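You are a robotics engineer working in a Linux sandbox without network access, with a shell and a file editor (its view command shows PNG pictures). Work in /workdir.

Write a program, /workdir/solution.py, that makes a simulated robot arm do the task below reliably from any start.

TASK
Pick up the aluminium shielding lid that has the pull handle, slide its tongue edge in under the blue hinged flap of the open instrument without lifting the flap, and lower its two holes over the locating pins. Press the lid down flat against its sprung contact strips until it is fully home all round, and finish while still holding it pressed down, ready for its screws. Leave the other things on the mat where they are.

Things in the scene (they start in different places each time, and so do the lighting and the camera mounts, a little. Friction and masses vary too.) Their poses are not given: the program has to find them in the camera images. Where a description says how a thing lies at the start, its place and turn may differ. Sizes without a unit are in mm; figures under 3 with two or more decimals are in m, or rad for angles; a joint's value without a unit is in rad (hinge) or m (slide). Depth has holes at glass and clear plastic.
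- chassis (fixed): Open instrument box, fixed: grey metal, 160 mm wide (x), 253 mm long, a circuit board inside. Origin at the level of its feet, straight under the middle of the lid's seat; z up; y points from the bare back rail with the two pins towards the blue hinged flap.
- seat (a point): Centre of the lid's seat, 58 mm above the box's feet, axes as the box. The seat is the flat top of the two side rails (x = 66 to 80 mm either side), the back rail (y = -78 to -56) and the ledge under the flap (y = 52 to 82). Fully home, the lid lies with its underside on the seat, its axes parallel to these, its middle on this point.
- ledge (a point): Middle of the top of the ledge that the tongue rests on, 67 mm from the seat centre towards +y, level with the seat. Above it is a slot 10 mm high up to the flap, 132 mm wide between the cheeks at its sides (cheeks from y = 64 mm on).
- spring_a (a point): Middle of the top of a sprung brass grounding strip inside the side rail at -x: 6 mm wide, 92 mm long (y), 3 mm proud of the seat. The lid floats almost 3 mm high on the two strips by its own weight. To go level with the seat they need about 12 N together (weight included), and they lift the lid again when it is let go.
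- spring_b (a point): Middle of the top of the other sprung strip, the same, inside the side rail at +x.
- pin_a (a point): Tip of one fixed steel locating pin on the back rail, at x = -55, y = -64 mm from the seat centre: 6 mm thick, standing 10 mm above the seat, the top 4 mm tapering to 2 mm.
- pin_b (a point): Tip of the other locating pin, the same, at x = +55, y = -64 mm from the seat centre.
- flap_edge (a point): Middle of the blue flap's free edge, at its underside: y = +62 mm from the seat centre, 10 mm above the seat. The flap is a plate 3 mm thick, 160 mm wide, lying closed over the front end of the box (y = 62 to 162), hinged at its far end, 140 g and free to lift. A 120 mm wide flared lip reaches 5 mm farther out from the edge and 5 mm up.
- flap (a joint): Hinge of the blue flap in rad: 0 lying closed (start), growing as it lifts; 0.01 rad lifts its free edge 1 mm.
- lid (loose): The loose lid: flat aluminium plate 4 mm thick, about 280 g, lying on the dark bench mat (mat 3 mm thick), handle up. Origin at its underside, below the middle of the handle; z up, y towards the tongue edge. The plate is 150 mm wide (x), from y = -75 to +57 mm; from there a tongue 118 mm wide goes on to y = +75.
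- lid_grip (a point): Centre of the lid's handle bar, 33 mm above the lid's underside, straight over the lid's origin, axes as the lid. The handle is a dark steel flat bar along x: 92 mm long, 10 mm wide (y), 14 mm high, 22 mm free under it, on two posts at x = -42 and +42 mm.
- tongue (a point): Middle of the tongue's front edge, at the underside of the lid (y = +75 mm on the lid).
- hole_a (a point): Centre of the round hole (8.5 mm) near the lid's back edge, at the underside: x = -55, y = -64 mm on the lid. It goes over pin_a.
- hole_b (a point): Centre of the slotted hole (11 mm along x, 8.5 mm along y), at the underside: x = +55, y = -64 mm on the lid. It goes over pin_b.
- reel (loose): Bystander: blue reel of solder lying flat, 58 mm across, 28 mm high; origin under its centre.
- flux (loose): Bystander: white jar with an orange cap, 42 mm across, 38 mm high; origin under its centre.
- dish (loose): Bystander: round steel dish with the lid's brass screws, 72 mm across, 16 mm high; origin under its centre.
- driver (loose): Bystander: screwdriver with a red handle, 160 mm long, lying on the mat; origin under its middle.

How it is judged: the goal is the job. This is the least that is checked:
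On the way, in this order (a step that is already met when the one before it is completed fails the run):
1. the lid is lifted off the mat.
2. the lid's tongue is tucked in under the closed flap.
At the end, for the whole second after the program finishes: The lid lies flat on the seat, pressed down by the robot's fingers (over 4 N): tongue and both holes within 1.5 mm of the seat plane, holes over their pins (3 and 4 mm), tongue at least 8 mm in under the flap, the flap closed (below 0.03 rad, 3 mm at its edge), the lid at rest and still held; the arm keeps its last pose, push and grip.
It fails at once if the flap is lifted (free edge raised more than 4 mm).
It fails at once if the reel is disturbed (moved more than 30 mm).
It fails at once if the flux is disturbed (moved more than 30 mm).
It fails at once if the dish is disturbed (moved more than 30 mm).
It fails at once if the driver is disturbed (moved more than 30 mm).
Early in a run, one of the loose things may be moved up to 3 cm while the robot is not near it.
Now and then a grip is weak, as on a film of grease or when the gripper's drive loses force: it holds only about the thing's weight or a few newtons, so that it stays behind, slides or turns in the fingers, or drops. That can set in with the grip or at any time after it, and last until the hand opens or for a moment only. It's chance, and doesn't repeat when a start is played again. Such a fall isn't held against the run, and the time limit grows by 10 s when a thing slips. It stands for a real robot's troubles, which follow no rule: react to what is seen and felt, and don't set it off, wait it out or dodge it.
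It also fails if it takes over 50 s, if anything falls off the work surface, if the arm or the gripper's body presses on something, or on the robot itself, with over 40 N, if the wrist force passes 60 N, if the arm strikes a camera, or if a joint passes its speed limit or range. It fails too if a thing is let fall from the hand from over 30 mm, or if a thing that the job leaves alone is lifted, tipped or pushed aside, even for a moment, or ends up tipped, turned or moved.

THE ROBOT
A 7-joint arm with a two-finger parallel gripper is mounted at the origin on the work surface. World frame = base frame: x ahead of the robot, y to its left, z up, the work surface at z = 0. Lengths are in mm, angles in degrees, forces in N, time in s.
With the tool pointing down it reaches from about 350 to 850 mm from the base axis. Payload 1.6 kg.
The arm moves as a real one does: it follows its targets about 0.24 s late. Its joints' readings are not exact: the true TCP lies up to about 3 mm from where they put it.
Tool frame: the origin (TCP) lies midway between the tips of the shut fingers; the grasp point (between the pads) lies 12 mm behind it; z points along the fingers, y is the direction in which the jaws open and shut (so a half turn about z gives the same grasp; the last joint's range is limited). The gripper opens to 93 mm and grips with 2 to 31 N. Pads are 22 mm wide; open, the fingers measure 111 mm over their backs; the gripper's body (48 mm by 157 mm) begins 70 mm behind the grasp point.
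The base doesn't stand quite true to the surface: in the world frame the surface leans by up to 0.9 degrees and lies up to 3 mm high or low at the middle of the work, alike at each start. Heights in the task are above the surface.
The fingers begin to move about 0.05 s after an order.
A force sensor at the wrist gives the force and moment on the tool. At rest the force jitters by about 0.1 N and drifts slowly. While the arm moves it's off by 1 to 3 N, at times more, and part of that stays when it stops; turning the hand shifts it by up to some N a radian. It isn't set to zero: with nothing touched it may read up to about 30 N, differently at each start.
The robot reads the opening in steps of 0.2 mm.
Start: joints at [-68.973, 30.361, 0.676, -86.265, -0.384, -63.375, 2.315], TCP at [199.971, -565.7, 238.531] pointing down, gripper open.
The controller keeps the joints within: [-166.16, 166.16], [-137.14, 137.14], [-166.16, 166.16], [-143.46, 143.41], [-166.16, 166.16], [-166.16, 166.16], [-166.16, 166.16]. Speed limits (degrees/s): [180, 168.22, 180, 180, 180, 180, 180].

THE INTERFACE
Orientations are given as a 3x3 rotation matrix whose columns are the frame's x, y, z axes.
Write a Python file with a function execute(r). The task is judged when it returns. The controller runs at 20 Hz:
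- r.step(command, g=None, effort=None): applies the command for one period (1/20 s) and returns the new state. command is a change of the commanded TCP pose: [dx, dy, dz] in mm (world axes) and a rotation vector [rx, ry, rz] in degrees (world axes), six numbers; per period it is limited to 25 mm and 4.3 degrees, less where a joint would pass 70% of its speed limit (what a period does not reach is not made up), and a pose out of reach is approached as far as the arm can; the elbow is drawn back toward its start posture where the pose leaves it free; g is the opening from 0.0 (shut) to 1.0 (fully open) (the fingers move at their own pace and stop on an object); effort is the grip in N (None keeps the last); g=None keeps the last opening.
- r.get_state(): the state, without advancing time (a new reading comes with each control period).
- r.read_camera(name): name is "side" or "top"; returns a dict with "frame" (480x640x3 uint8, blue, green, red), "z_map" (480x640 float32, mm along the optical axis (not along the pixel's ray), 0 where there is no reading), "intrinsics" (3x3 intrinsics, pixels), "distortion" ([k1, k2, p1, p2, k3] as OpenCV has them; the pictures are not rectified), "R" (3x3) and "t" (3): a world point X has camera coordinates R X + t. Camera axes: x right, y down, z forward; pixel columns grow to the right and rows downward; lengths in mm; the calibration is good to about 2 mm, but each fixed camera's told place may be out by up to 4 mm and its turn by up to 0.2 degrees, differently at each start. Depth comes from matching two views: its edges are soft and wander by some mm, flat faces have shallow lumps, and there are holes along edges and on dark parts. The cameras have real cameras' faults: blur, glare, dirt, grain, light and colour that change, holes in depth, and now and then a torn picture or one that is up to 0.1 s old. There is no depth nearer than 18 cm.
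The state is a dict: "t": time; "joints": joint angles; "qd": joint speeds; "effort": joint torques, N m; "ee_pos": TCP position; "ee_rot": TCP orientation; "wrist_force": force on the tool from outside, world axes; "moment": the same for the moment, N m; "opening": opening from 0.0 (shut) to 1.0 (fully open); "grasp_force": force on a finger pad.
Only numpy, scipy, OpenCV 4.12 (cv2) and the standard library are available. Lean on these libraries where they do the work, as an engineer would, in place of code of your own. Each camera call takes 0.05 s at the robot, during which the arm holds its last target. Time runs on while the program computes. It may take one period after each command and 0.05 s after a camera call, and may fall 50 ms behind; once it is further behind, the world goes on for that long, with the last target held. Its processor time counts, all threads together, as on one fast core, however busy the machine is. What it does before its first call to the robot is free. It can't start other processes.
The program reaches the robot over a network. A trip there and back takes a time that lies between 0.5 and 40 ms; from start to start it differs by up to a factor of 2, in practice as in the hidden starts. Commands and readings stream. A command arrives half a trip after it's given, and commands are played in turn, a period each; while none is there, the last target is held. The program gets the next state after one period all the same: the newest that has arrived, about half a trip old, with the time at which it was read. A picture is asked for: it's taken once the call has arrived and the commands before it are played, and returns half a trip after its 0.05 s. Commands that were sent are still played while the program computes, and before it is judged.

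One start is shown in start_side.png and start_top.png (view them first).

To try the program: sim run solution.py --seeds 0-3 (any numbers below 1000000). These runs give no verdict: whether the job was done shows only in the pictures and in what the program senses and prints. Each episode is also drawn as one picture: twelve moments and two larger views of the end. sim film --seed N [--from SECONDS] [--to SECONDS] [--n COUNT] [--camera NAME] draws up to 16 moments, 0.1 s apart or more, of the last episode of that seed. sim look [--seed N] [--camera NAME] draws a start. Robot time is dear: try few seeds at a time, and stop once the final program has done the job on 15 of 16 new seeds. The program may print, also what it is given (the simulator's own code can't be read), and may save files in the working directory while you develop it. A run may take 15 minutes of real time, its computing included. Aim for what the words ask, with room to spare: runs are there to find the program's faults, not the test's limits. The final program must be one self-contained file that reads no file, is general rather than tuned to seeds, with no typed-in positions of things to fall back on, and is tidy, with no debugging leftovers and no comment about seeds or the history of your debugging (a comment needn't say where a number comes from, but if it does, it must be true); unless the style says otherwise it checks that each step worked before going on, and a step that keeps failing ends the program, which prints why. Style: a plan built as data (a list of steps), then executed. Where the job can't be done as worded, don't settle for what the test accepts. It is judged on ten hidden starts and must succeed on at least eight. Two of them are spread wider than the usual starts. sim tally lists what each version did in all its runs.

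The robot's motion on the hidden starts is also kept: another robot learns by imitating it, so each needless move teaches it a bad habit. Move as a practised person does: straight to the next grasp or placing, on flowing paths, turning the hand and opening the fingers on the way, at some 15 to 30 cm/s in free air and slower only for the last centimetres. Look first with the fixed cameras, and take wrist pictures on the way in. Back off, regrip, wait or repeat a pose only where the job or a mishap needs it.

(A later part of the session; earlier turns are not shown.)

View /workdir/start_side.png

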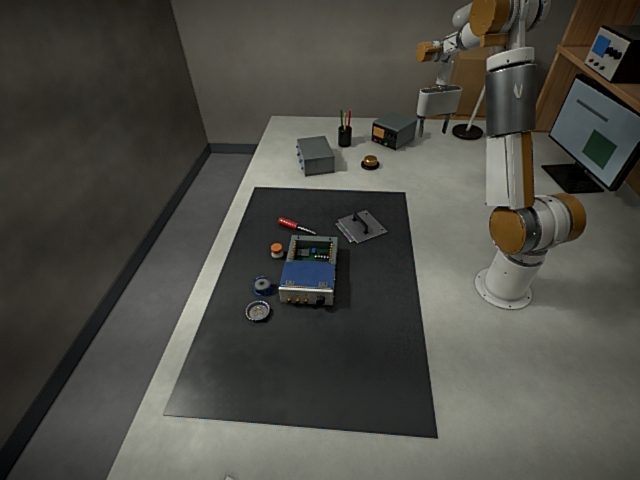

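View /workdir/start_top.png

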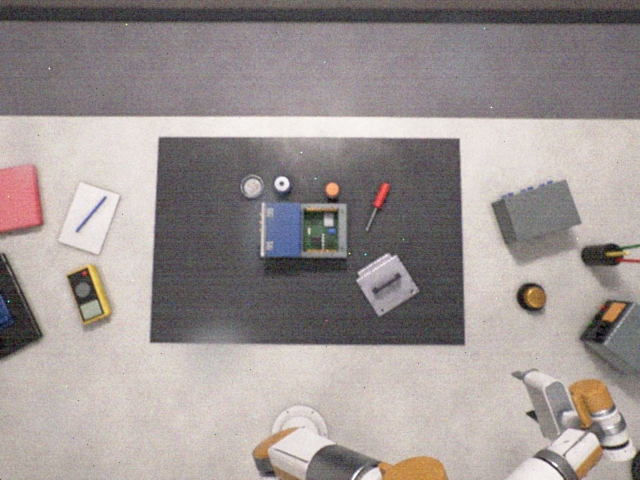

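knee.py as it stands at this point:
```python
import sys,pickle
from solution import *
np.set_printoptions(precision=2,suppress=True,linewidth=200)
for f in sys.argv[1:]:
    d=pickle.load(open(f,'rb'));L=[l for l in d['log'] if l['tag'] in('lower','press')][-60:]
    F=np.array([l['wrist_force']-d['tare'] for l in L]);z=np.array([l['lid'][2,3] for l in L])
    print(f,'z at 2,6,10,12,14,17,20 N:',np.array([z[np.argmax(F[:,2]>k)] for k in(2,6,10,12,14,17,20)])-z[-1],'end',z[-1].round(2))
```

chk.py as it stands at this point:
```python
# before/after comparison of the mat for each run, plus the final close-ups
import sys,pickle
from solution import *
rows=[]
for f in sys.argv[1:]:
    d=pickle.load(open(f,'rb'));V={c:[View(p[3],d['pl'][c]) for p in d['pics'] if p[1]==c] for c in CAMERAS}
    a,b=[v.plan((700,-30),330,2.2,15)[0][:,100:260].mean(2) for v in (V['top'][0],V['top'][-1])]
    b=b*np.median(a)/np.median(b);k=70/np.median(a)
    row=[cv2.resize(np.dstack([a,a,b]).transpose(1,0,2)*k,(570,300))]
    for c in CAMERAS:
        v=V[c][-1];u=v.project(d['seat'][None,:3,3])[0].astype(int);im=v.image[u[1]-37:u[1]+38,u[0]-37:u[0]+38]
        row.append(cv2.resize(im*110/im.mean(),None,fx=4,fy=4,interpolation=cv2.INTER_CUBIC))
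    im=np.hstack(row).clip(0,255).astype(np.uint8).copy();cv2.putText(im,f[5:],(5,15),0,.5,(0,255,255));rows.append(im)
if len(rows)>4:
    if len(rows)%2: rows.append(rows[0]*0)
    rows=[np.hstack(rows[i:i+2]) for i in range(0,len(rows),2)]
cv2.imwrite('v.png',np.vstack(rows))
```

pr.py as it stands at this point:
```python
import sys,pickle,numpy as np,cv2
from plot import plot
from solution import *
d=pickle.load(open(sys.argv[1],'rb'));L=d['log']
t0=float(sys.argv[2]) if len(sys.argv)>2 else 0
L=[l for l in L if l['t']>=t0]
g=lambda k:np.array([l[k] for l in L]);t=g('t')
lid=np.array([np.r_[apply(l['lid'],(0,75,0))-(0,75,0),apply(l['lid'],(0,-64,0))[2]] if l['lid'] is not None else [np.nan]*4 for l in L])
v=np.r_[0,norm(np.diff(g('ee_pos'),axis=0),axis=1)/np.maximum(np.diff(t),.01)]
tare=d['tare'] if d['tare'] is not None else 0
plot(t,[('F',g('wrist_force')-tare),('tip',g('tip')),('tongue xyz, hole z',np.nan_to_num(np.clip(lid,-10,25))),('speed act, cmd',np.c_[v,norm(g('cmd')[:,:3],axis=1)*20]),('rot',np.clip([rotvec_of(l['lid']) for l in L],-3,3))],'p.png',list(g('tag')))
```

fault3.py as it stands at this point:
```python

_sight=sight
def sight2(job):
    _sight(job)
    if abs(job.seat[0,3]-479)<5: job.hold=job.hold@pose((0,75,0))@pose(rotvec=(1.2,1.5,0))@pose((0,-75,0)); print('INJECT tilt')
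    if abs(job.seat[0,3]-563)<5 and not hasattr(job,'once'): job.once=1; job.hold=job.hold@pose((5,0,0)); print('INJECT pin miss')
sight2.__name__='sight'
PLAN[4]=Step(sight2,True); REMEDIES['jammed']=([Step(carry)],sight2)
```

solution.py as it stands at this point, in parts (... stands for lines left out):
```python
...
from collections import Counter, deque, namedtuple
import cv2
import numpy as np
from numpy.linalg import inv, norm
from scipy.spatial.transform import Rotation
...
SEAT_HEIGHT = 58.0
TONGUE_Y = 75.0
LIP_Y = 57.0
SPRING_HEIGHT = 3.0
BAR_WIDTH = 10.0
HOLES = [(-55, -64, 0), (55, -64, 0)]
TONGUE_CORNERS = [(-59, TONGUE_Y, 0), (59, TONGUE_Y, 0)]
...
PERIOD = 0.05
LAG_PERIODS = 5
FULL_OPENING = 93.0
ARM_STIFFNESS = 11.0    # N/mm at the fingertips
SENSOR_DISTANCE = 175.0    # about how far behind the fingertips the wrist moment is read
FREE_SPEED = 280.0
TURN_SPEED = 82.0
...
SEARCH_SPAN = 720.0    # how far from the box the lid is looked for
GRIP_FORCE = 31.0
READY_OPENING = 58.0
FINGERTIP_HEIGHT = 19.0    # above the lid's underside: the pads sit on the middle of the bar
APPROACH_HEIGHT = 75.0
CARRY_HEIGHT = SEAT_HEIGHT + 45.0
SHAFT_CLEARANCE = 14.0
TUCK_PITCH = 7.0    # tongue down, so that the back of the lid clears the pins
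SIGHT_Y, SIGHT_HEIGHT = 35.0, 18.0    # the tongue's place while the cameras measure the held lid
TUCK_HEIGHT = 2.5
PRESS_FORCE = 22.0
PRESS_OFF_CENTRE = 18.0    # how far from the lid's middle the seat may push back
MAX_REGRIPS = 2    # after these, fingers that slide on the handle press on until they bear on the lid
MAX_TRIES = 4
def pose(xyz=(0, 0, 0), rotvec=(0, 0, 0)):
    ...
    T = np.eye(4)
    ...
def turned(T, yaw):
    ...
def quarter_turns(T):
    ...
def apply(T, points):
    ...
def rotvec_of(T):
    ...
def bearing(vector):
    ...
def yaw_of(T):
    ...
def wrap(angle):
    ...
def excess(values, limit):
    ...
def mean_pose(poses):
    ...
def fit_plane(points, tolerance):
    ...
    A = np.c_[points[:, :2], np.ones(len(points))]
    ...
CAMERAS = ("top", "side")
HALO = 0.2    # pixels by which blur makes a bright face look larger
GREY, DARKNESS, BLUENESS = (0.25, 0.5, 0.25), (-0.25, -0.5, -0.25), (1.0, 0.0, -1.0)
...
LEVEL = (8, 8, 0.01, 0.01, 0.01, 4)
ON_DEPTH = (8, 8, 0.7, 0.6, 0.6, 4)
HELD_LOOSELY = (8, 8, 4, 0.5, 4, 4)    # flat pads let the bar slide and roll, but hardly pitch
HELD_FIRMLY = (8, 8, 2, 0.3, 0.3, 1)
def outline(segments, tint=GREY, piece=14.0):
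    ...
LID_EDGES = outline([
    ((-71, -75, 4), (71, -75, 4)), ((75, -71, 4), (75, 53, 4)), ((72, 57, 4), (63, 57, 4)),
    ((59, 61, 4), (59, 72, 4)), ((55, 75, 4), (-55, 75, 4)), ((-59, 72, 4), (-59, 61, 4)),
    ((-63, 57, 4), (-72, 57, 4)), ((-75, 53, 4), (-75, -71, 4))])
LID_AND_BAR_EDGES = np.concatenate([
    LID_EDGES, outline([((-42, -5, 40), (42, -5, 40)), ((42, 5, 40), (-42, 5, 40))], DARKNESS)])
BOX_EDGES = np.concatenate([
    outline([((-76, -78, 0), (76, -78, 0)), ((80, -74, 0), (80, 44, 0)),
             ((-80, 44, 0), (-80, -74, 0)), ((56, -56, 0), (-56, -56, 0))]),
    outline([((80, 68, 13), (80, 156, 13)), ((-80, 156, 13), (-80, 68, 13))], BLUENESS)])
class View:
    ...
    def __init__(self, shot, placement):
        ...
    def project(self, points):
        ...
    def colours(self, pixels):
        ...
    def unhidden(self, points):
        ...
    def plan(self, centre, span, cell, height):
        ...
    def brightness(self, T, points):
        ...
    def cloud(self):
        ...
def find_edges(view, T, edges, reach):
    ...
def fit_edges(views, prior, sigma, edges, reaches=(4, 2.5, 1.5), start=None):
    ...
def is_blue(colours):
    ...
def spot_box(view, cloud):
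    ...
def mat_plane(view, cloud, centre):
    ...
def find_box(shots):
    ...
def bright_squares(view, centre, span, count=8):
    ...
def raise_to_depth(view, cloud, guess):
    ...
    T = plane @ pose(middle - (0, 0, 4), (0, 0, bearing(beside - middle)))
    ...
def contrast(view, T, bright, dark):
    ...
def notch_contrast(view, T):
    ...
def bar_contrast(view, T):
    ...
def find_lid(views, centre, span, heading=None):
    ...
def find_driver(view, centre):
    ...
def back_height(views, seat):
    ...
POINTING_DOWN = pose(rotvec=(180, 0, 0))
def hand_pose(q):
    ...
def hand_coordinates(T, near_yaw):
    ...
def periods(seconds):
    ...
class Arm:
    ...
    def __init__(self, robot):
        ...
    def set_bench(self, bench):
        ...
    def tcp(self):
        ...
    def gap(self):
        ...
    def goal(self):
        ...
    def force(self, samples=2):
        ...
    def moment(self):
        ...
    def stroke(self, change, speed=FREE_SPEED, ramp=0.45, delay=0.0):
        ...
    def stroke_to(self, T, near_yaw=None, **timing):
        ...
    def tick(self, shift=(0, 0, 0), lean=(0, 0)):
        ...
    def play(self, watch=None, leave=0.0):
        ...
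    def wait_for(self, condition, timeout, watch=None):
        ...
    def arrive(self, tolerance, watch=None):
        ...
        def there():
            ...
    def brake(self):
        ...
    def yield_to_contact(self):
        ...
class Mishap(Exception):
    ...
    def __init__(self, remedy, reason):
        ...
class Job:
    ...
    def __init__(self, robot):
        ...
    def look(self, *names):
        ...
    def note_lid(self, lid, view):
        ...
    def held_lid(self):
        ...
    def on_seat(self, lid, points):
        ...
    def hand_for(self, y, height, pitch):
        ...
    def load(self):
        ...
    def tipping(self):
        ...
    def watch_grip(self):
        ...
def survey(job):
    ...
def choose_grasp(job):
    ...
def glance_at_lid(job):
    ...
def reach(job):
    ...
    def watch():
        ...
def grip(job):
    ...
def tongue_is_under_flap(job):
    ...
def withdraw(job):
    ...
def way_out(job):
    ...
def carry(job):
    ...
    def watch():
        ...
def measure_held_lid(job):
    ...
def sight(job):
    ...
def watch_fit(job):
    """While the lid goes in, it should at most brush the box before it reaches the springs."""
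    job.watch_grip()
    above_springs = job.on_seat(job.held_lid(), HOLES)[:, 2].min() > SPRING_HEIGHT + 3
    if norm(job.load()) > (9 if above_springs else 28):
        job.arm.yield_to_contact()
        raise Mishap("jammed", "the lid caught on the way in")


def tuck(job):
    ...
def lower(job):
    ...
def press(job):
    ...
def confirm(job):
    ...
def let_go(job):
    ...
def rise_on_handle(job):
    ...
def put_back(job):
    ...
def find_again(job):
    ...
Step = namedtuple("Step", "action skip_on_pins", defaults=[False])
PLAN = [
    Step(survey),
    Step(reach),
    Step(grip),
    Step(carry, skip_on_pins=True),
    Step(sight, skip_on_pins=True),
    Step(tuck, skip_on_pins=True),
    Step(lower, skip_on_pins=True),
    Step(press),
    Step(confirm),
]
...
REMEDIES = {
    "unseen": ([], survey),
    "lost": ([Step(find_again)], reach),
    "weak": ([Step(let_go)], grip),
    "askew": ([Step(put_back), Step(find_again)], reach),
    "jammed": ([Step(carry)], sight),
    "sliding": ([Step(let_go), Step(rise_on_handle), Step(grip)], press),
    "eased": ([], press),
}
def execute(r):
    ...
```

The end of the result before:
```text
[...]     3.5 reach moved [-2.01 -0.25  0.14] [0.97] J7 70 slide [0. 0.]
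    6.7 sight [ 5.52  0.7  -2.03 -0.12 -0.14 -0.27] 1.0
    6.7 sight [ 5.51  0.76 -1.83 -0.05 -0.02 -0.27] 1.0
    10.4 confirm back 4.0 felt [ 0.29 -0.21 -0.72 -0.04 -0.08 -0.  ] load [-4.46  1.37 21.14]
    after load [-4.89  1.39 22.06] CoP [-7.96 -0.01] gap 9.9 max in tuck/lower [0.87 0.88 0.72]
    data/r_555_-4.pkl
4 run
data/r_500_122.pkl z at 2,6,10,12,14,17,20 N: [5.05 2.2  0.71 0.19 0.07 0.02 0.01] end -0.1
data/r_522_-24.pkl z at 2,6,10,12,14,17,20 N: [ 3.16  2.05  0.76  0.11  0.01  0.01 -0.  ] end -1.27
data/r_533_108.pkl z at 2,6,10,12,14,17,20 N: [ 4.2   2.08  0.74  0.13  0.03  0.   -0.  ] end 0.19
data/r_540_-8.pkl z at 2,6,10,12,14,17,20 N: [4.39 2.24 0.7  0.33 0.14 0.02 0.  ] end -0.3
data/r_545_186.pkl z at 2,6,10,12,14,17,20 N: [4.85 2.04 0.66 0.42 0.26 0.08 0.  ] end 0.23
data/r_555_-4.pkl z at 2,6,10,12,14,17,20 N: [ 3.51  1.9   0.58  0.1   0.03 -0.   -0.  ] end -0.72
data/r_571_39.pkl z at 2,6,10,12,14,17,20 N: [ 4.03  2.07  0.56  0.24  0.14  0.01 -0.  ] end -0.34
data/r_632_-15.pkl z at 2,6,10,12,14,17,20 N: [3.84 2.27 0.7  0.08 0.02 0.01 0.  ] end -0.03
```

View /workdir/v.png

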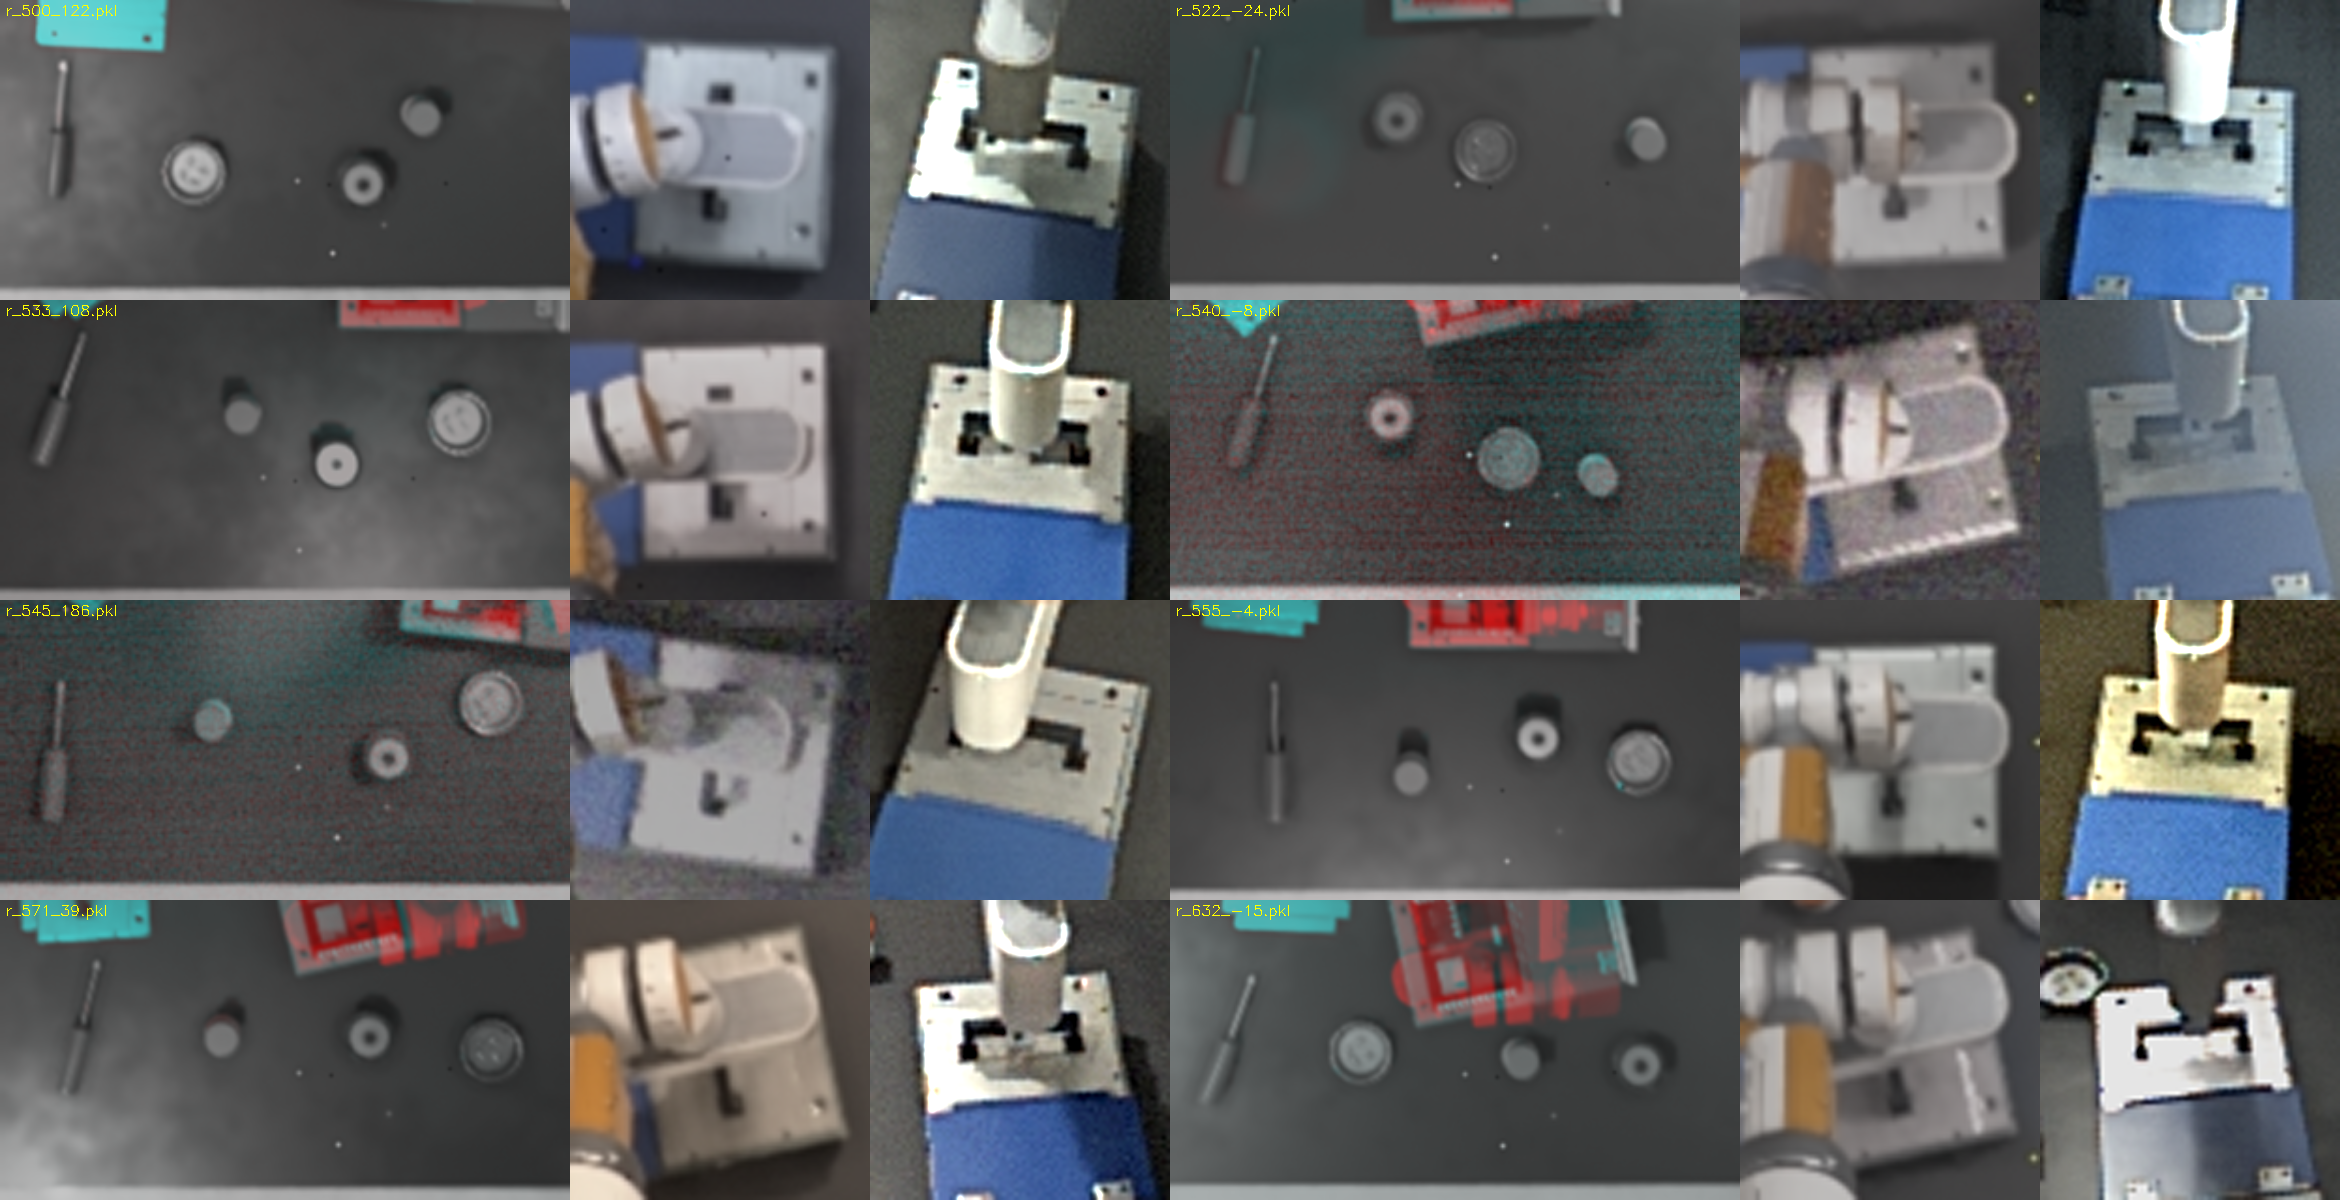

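```bash
cd /workdir; rm -f data/r_*; for r in 408-410 411-413; do sim run dev.py --seeds $r | grep -v -e drawn -e 'is home'; done; python3 knee.py data/r_*; python3 chk.py data/r_*; sim run solution.py --seeds 414-415; md5sum solution.py
```

View /workdir/v.png

```text
seed 408: ran (13.07 s, 0.05 s of it while the program computed)
  peaks (forces smoothed over 0.04 s; joint_speed as a share of its limit): {'wrist_N': 19.68, 'joint_speed': 0.17}
  printed:
    box [633.4  -41.48] -17 lid [ 405.44 -328.79] -77 shares [1.   1.   0.88 0.97]
    2.7 reach moved [18.7  14.11 -0.38] [1.] J7 39 slide [0. 0.]
    6.2 sight [-0.3  -2.19 -6.73 -0.54  0.34 -0.4 ] 0.98
    6.2 sight [-0.45 -2.07 -6.19 -0.28  0.06 -0.28] 0.98
    6.2 sight [ 0.48 -0.26 -0.76 -0.5   0.25 -0.07] 0.96
    6.2 sight [ 0.41 -0.21 -0.62 -0.35  0.08 -0.22] 0.98
    10.8 confirm back 3.1 felt [ 0.73 -0.6  -2.14 -0.19 -0.35 -0.02] load [-4.93 -0.54 19.6 ]
    after load [-4.52 -0.46 21.45] CoP [-9.44 -6.63] gap 9.9 max in tuck/lower [1.15 1.   1.11]
    data/r_633_-41.pkl
seed 409: ran (13.82 s, 0.07 s of it while the program computed)
  peaks (forces smoothed over 0.04 s; joint_speed as a share of its limit): {'wrist_N': 19.87, 'joint_speed': 0.52}
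  printed:
    box [544.85 -80.8 ] 13 lid [ 515.54 -382.63] 164 shares [1.  1.  0.9 1. ]
    3.0 reach moved [ 1.05  1.03 -0.14] [1.] J7 149 slide [ 0. -0.]
    7.5 sight [-5.95 -3.74 -2.41 -0.61  0.11 -0.19] 1.0
    7.5 sight [-5.95 -3.7  -2.02 -0.26 -0.01 -0.21] 0.97
    11.5 confirm back 3.0 felt [ 0.36 -0.9  -1.22 -0.25 -0.48 -0.01] load [-3.79 -0.34 20.78]
    after load [-4.28 -0.26 21.9 ] CoP [-9.19 -6.29] gap 9.9 max in tuck/lower [0.71 0.72 1.11]
    data/r_545_-81.pkl
seed 410: ran (12.87 s)
  peaks (forces smoothed over 0.04 s; joint_speed as a share of its limit): {'wrist_N': 18.51, 'joint_speed': 0.29}
  printed:
    box [530.11 197.16] -2 lid [ 571.13 -265.26] -123 shares [0.85 1.   0.8  1.  ]
    3.2 reach moved [-1.44 -1.31  0.04] [1.] J7 96 slide [0. 0.]
    6.8 sight [ 7.07  4.39  0.55 -0.09  0.6  -0.38] 0.99
    6.8 sight [ 7.06  4.37  0.49 -0.08  0.08 -0.35] 0.97
    10.6 confirm back 4.2 felt [ 0.73  0.22 -0.2   0.03  0.13 -0.  ] load [-3.44  1.1  21.75]
    after load [-3.24  1.   21.51] CoP [-8.48  9.64] gap 9.9 max in tuck/lower [0.62 0.79 1.25]
    data/r_530_197.pkl
3 run
seed 411: ran (12.52 s, 0.07 s of it while the program computed)
  peaks (forces smoothed over 0.04 s; joint_speed as a share of its limit): {'wrist_N': 20.54, 'joint_speed': 0.2}
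  printed:
    box [544.24  18.96] 8 lid [ 544.44 -314.55] 12 shares [1.   0.87 1.   1.  ]
    3.1 reach moved [18.91 22.59  0.58] [0.44 0.69] J7 -27 slide [-0. -0.]
    6.2 sight [ 0.58  3.48 -0.37  0.61  2.72 -0.81] 0.95
    6.2 sight [ 0.55  3.55 -0.88  0.36  0.16 -0.76] 0.94
    10.2 confirm back 4.2 felt [ 0.44 -0.2  -1.68 -0.41 -0.04 -0.03] load [-4.56  1.96 21.  ]
    after load [-5.1   2.03 21.84] CoP [-8.44 -1.85] gap 9.9 max in tuck/lower [0.71 0.66 0.82]
    data/r_544_19.pkl
seed 412: ran (13.03 s, 0.06 s of it while the program computed)
  peaks (forces smoothed over 0.04 s; joint_speed as a share of its limit): {'wrist_N': 19.83, 'joint_speed': 0.39}
  printed:
    box [540.38   7.09] -14 lid [ 574.94 -267.96] -159 shares [1.   0.96 0.8  1.  ]
    3.2 reach moved [-1.7   1.32 -0.13] [1.] J7 128 slide [-0.  0.]
    7.0 sight [-2.34 -1.41  0.58 -0.26  0.28 -0.22] 0.97
    7.0 sight [-2.37 -1.45  0.63 -0.17  0.06 -0.18] 0.98
    10.7 confirm back 3.4 felt [ 0.71 -0.1   0.35 -0.4  -0.28 -0.01] load [-3.93  2.06 21.77]
    after load [-3.58  1.79 21.62] CoP [-8.33 -4.1 ] gap 9.9 max in tuck/lower [0.45 0.8  0.99]
    data/r_540_7.pkl
seed 413: ran (22.27 s, 0.13 s of it while the program computed)
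  peaks (forces smoothed over 0.04 s; joint_speed as a share of its limit): {'wrist_N': 20.2, 'joint_speed': 0.32}
  printed:
    box [476.59 166.65] -15 lid [ 587.21 -229.48] 142 shares [0.81 0.74 0.88 1.  ]
    3.4 reach moved [ 15.43 -22.34   0.46] [0.44 0.97] J7 25 slide [0. 0.]
    7.9 sight [-2.97 -0.49  0.2   0.19  2.13 -0.13] 0.94
    7.9 sight [-2.97 -0.64  0.54 -0.02  0.2  -0.18] 0.96
    9.9 s, lower: the lid caught on the way in
    12.2 sight [-0.7   0.72  0.07  0.3   0.99  0.23] 0.91
    12.2 sight [-0.73  0.55  0.47  0.03  0.2  -0.02] 0.91
    14.2 s, lower: the lid caught on the way in
    16.3 sight [-0.04  0.18 -0.42  0.21  1.97  0.1 ] 0.88
    16.3 sight [-0.08  0.01  0.11  0.03  0.17  0.03] 0.9
    20.0 confirm back 3.8 felt [ 0.58  0.22  1.85  0.13  0.38 -0.03] load [-3.07  0.86 22.36]
    after load [-2.91  0.83 22.29] CoP [-5.52  5.83] gap 9.9 max in tuck/lower [1.17 1.63 9.13]
    data/r_477_167.pkl
3 run
data/r_477_167.pkl z at 2,6,10,12,14,17,20 N: [9.62 6.15 1.62 0.9  0.64 0.05 0.  ] end 1.85
data/r_530_197.pkl z at 2,6,10,12,14,17,20 N: [4.03 2.13 0.64 0.44 0.23 0.04 0.03] end -0.19
data/r_540_7.pkl z at 2,6,10,12,14,17,20 N: [4.11 1.93 0.66 0.22 0.03 0.01 0.  ] end 0.35
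data/r_544_19.pkl z at 2,6,10,12,14,17,20 N: [3.54 2.16 0.7  0.19 0.02 0.01 0.  ] end -1.68
data/r_545_-81.pkl z at 2,6,10,12,14,17,20 N: [3.34 1.99 0.53 0.43 0.23 0.07 0.01] end -1.21
data/r_633_-41.pkl z at 2,6,10,12,14,17,20 N: [ 3.72  2.19  0.78  0.46  0.31  0.05 13.48] end -2.14
seed 414: ran (12.47 s)
  peaks (forces smoothed over 0.04 s; joint_speed as a share of its limit): {'wrist_N': 22.98, 'joint_speed': 0.5}
  printed:
    The lid is home and held down with 23 N.
seed 415: ran (11.37 s)
  peaks (forces smoothed over 0.04 s; joint_speed as a share of its limit): {'wrist_N': 18.17, 'joint_speed': 0.19}
  printed:
    The lid is home and held down with 21 N.
seed 414 drawn, picture: /workdir/pics/film_73_414.png
seed 415 drawn, picture: /workdir/pics/film_73_415.png
2 run
c7ea87b3ba04e2ebb253ae7501ee42f0  solution.py
```

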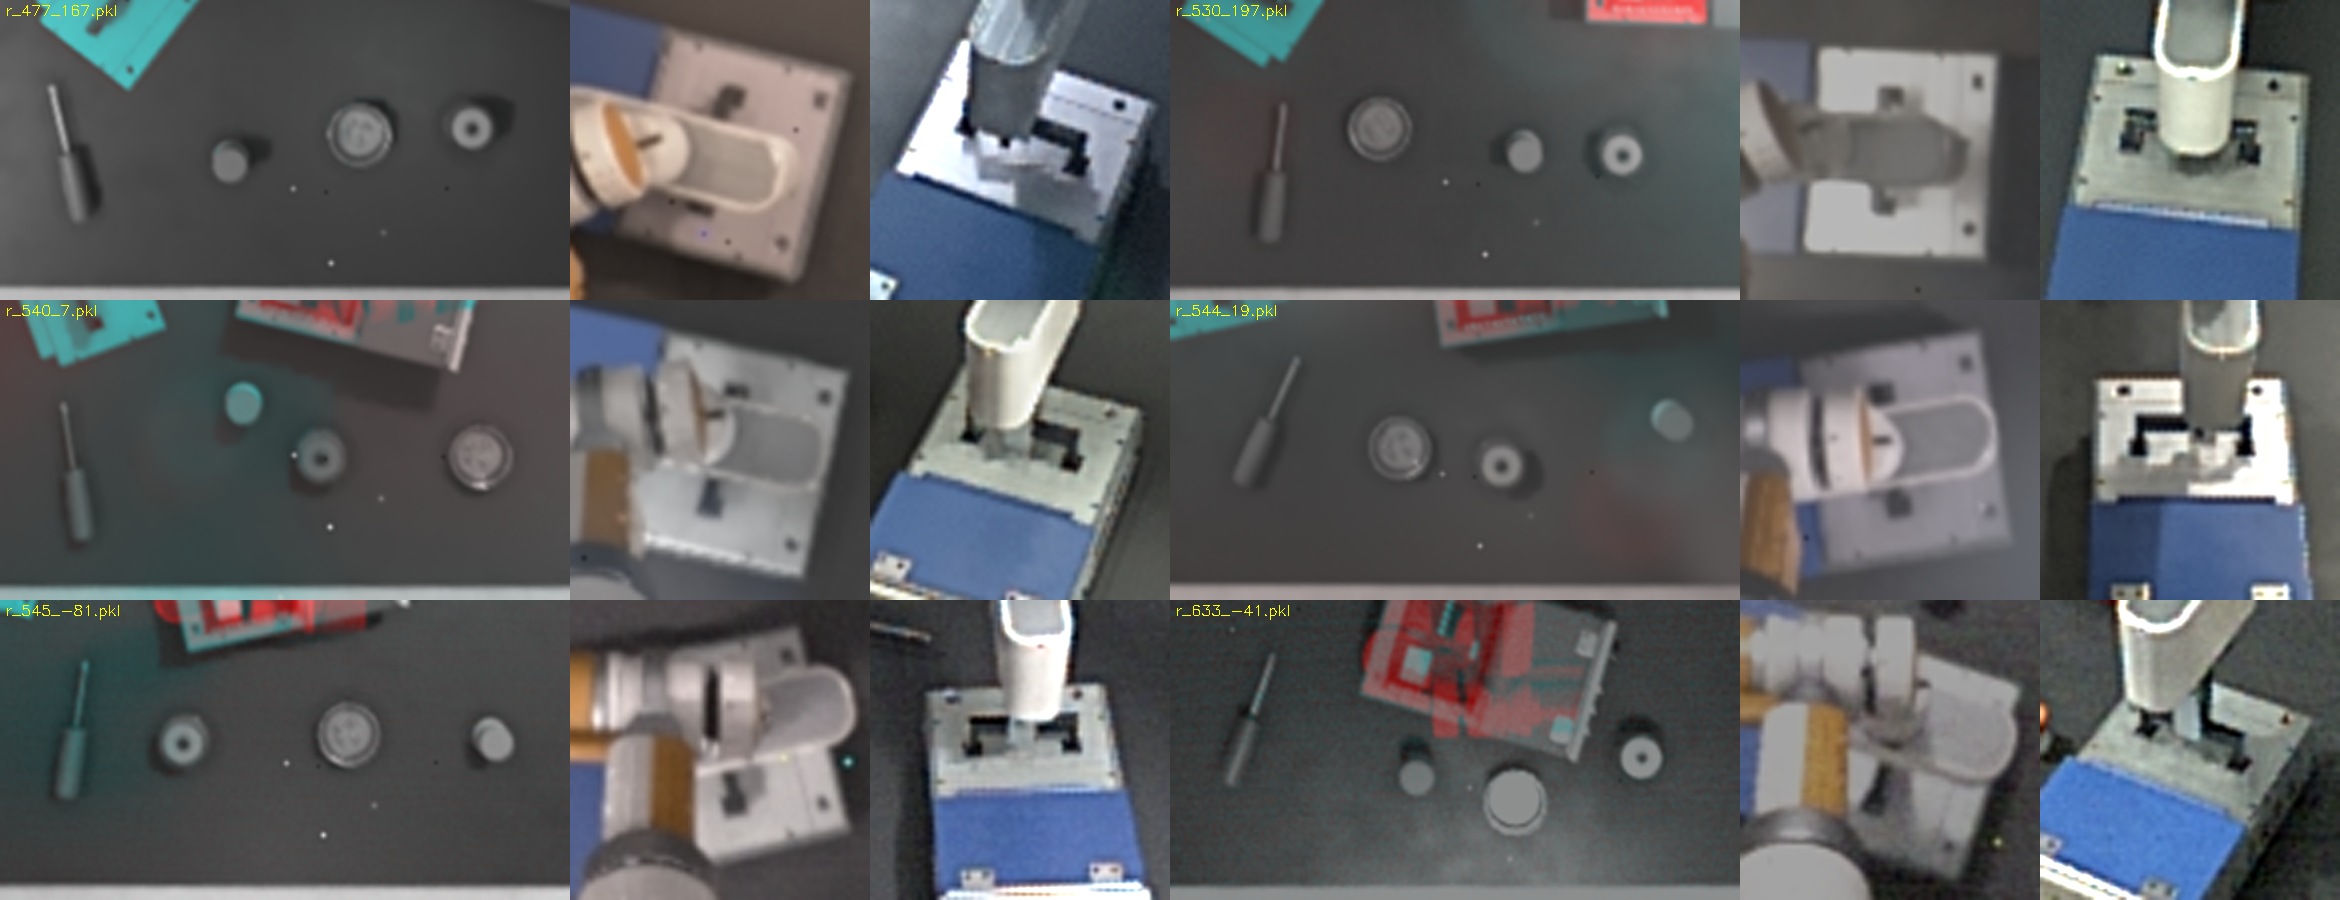

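```bash
cd /workdir; python3 pr.py data/r_477_167.pkl 7.5; python3 -c "
import cv2,numpy as np
cv2.imwrite('v.png',np.vstack([cv2.imread('pics/film_73_%d.png'%s)[450:] for s in(414,415)]))"
```

View /workdir/p.png

View /workdir/v.png

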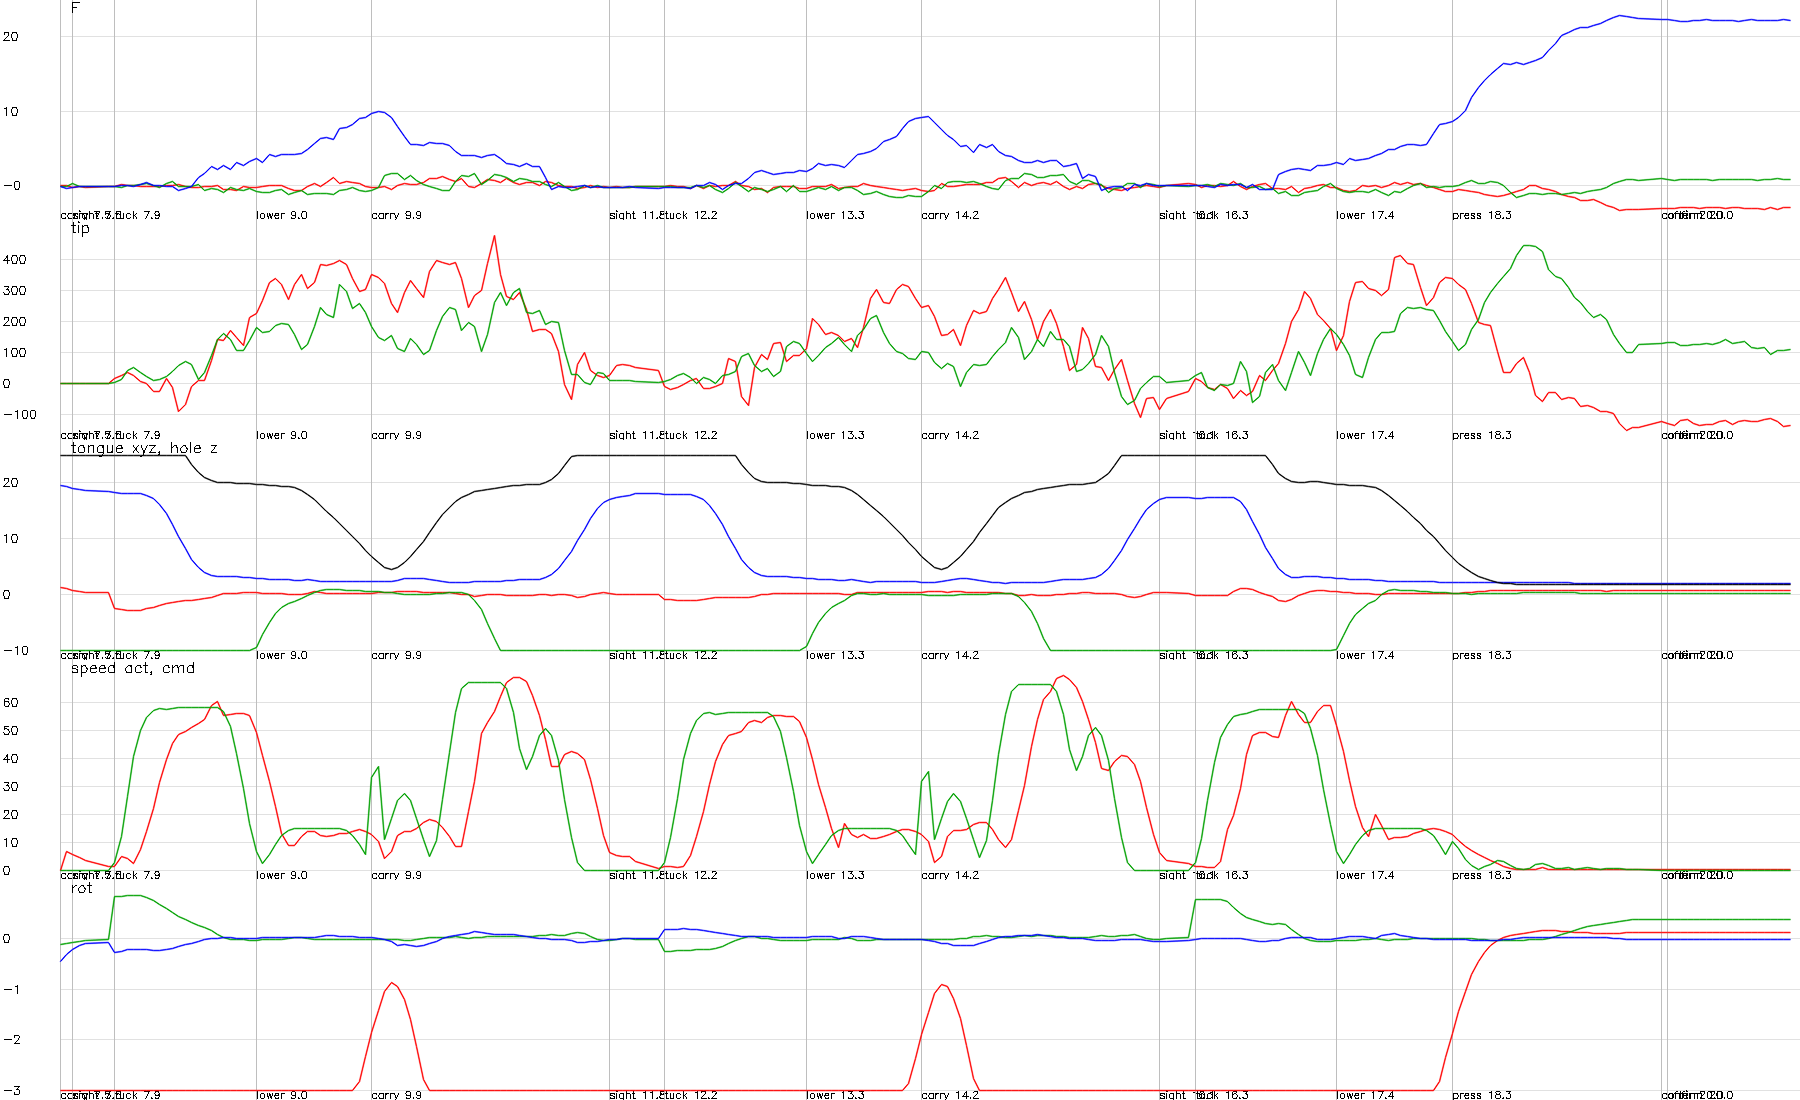

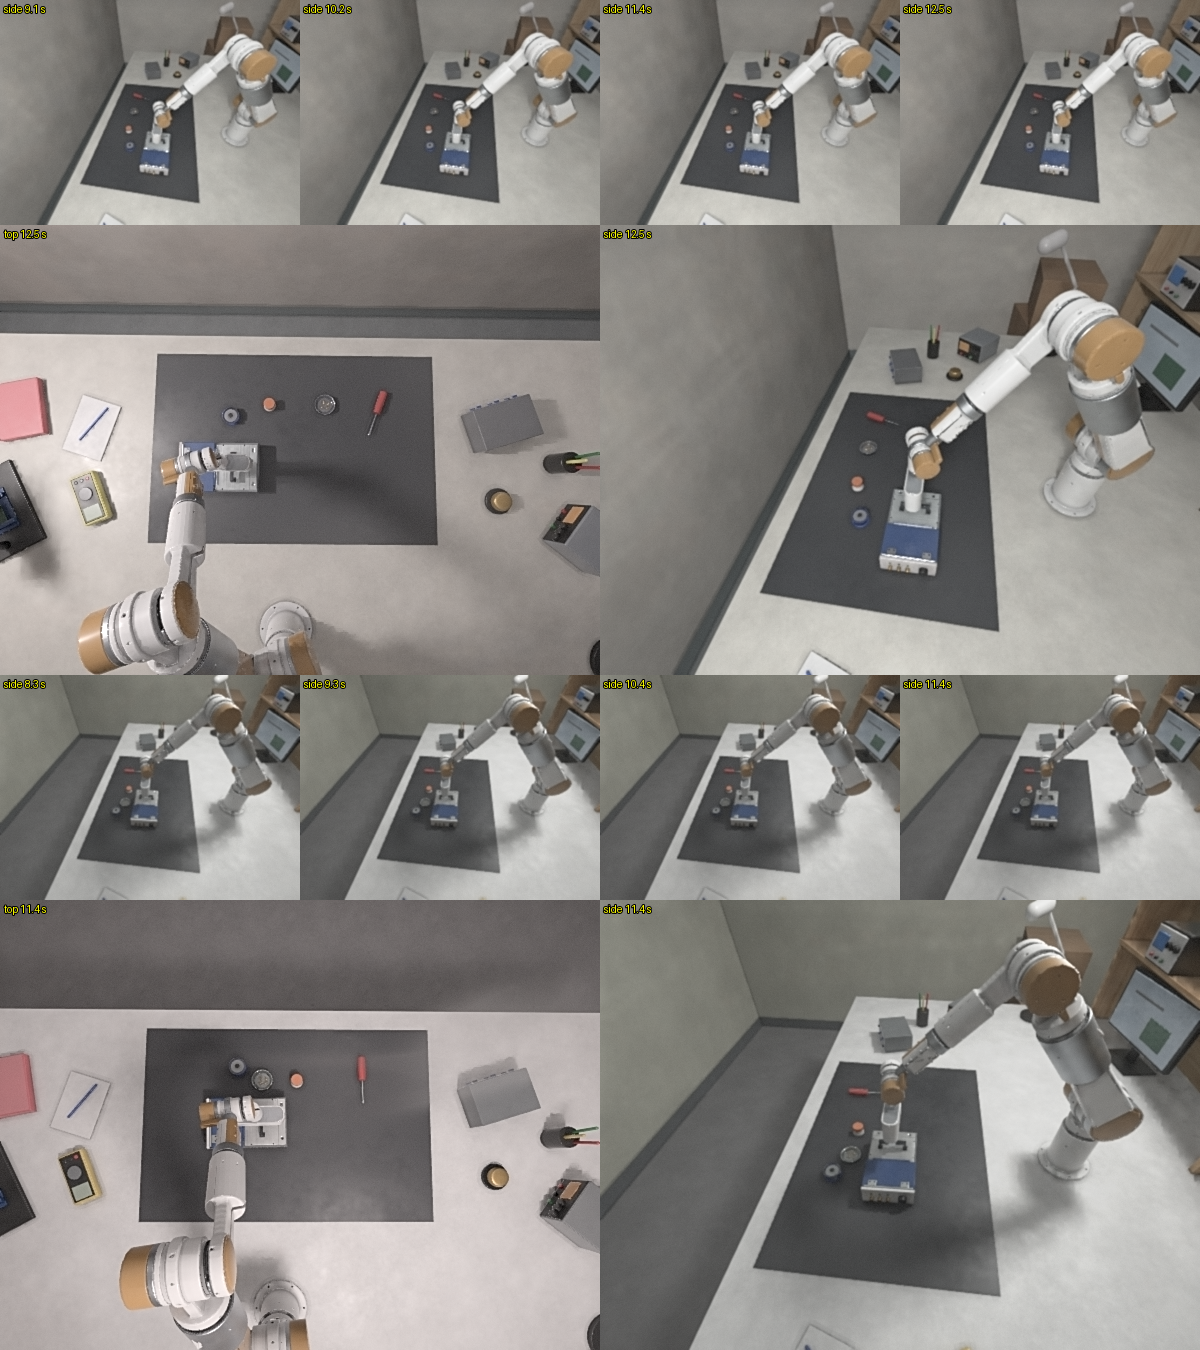

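```bash
cd /workdir; python3 - <<'E'
s=open('solution.py').read()
i=s.index('    """While the lid goes in,');j=s.index("        job.arm.yield_to_contact()",i)
s=s[:i]+'''    """While the lid goes in it may ride on the ledge and the springs, but must not meet anything harder."""
    job.watch_grip()
    load = job.load()
    nearly_down = job.on_seat(job.held_lid(), HOLES)[:, 2].min() < SPRING_HEIGHT + 3
    if norm(load) > 28 or (not nearly_down and (norm(load[:2]) > 9 or abs(load[2]) > 15)):
'''+s[j:]
open('solution.py','w').write(s)
s=open('fault3.py').read().replace("pose((5,0,0))","pose((0,7,0))").replace("abs(job.seat[0,3]-479)<5","False")
open('fault3.py','w').write(s)
E
rm -f data/r_*; cat solution.py dev_tail.py fault3.py > devf.py; sim run devf.py --seeds 105,413 | grep -v drawn; python3 knee.py data/r_*; sim run solution.py --seeds 416 | grep -v drawn; awk 'length>120{print FNR}' solution.py; grep -n -i -E "seed|debug|open\(|pickle" solution.py; sim tally | tail -30
```

```text
seed 105: ran (20.34 s)
  peaks (forces smoothed over 0.04 s; joint_speed as a share of its limit): {'wrist_N': 19.53, 'joint_speed': 0.21}
  printed:
    box [562.77 153.83] 0 lid [ 540.6  -307.18] 9 shares [1.   0.98 1.   1.  ]
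    3.0 reach moved [14.78 18.67 -0.07] [0.95] J7 -25 slide [-0. -0.]
    INJECT pin miss
    6.6 sight [ 0.12  0.81 -2.04 -0.29  0.34 -0.4 ] 1.0
    6.6 sight [ 0.11  0.85 -1.9  -0.15  0.06 -0.35] 0.99
    11.6 confirm back 11.0 felt [ 1.79 -0.66  3.3  -3.23 -0.36 -0.07] load [-2.55  1.52 22.2 ]
    11.6 s, confirm: the lid stands proud of its seat
    13.9 sight [-0.24 -6.85  0.71 -0.67  0.02 -0.36] 0.96
    13.9 sight [-0.28 -6.81  0.69 -0.38  0.02 -0.64] 0.96
    18.0 confirm back 3.7 felt [ 0.71 -0.26 -0.95  0.05 -0.13 -0.04] load [-3.28 -1.08 21.23]
    The lid is home and held down with 21 N.
    after load [-3.33 -1.17 21.78] CoP [ 2.4  -0.73] gap 9.9 max in tuck/lower [1.57 1.46 9.06]
    data/r_563_154.pkl
seed 413: ran (13.19 s)
  peaks (forces smoothed over 0.04 s; joint_speed as a share of its limit): {'wrist_N': 20.02, 'joint_speed': 0.32}
  printed:
    box [476.59 166.65] -15 lid [ 587.21 -229.48] 142 shares [0.81 0.74 0.88 1.  ]
    3.3 reach moved [ 15.44 -22.3    0.48] [0.42 1.  ] J7 25 slide [0. 0.]
    7.8 sight [-2.99 -0.5   0.39  0.19  2.   -0.17] 0.94
    7.8 sight [-2.99 -0.65  0.72 -0.01  0.19 -0.2 ] 0.96
    10.9 confirm back 3.8 felt [ 0.68  0.46  2.43  0.17  0.14 -0.05] load [-3.1   1.95 22.47]
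    The lid is home and held down with 22 N.
    after load [-2.77  1.73 22.08] CoP [-2.24  9.29] gap 9.9 max in tuck/lower [0.76 1.03 9.32]
    data/r_477_167.pkl
2 run
data/r_477_167.pkl z at 2,6,10,12,14,17,20 N: [ 9.52  6.02  1.64  0.73  0.42  0.01 -0.01] end 2.43
data/r_563_154.pkl z at 2,6,10,12,14,17,20 N: [4.27 4.27 4.27 4.27 4.27 4.27 4.27] end -0.95
seed 416: ran (12.43 s, 0.05 s of it while the program computed)
  peaks (forces smoothed over 0.04 s; joint_speed as a share of its limit): {'wrist_N': 18.24, 'joint_speed': 0.48}
  printed:
    The lid is home and held down with 21 N.
1 run
versions 1-4: 17 runs
version 5, devf.py: 4 runs, on seeds 0,3-5; peak wrist force 25 N, highest fall 17 mm, largest shift of a thing to be left alone 0 mm
version 6, devf.py: 4 runs, on seeds 0,3-5; peak wrist force 20 N, highest fall 65 mm, largest shift of a thing to be left alone 0 mm
version 7, devf.py: 3 runs, on seeds 1,3,5; peak wrist force 20 N, highest fall 18 mm, largest shift of a thing to be left alone 0 mm
version 8, devf.py: 1 runs, on seeds 3; peak wrist force 20 N, highest fall 19 mm, largest shift of a thing to be left alone 0 mm
version 9, dev.py: 8 runs, on seeds 100-107; peak wrist force 20 N, highest fall 0 mm, largest shift of a thing to be left alone 0 mm
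version 10, devf.py: 3 runs, on seeds 100,104-105; peak wrist force 22 N, highest fall 0 mm, largest shift of a thing to be left alone 0 mm
version 11, dev.py: 8 runs, on seeds 200-207; peak wrist force 20 N, highest fall 0 mm, largest shift of a thing to be left alone 0 mm
version 12, dev.py: 8 runs, on seeds 300-307; peak wrist force 21 N, highest fall 0 mm, largest shift of a thing to be left alone 0 mm
version 13, dev.py: 15 runs, on seeds 305,400-413; peak wrist force 20 N, highest fall 0 mm, largest shift of a thing to be left alone 0 mm
version 14, solution.py: 2 runs, on seeds 414-415; peak wrist force 23 N, highest fall 0 mm, largest shift of a thing to be left alone 0 mm
version 15, devf.py: 2 runs, on seeds 105,413; peak wrist force 20 N, highest fall 0 mm, largest shift of a thing to be left alone 0 mm
version 16, solution.py as it stands: 1 runs, on seeds 416; peak wrist force 18 N, highest fall 0 mm, largest shift of a thing to be left alone 0 mm
```

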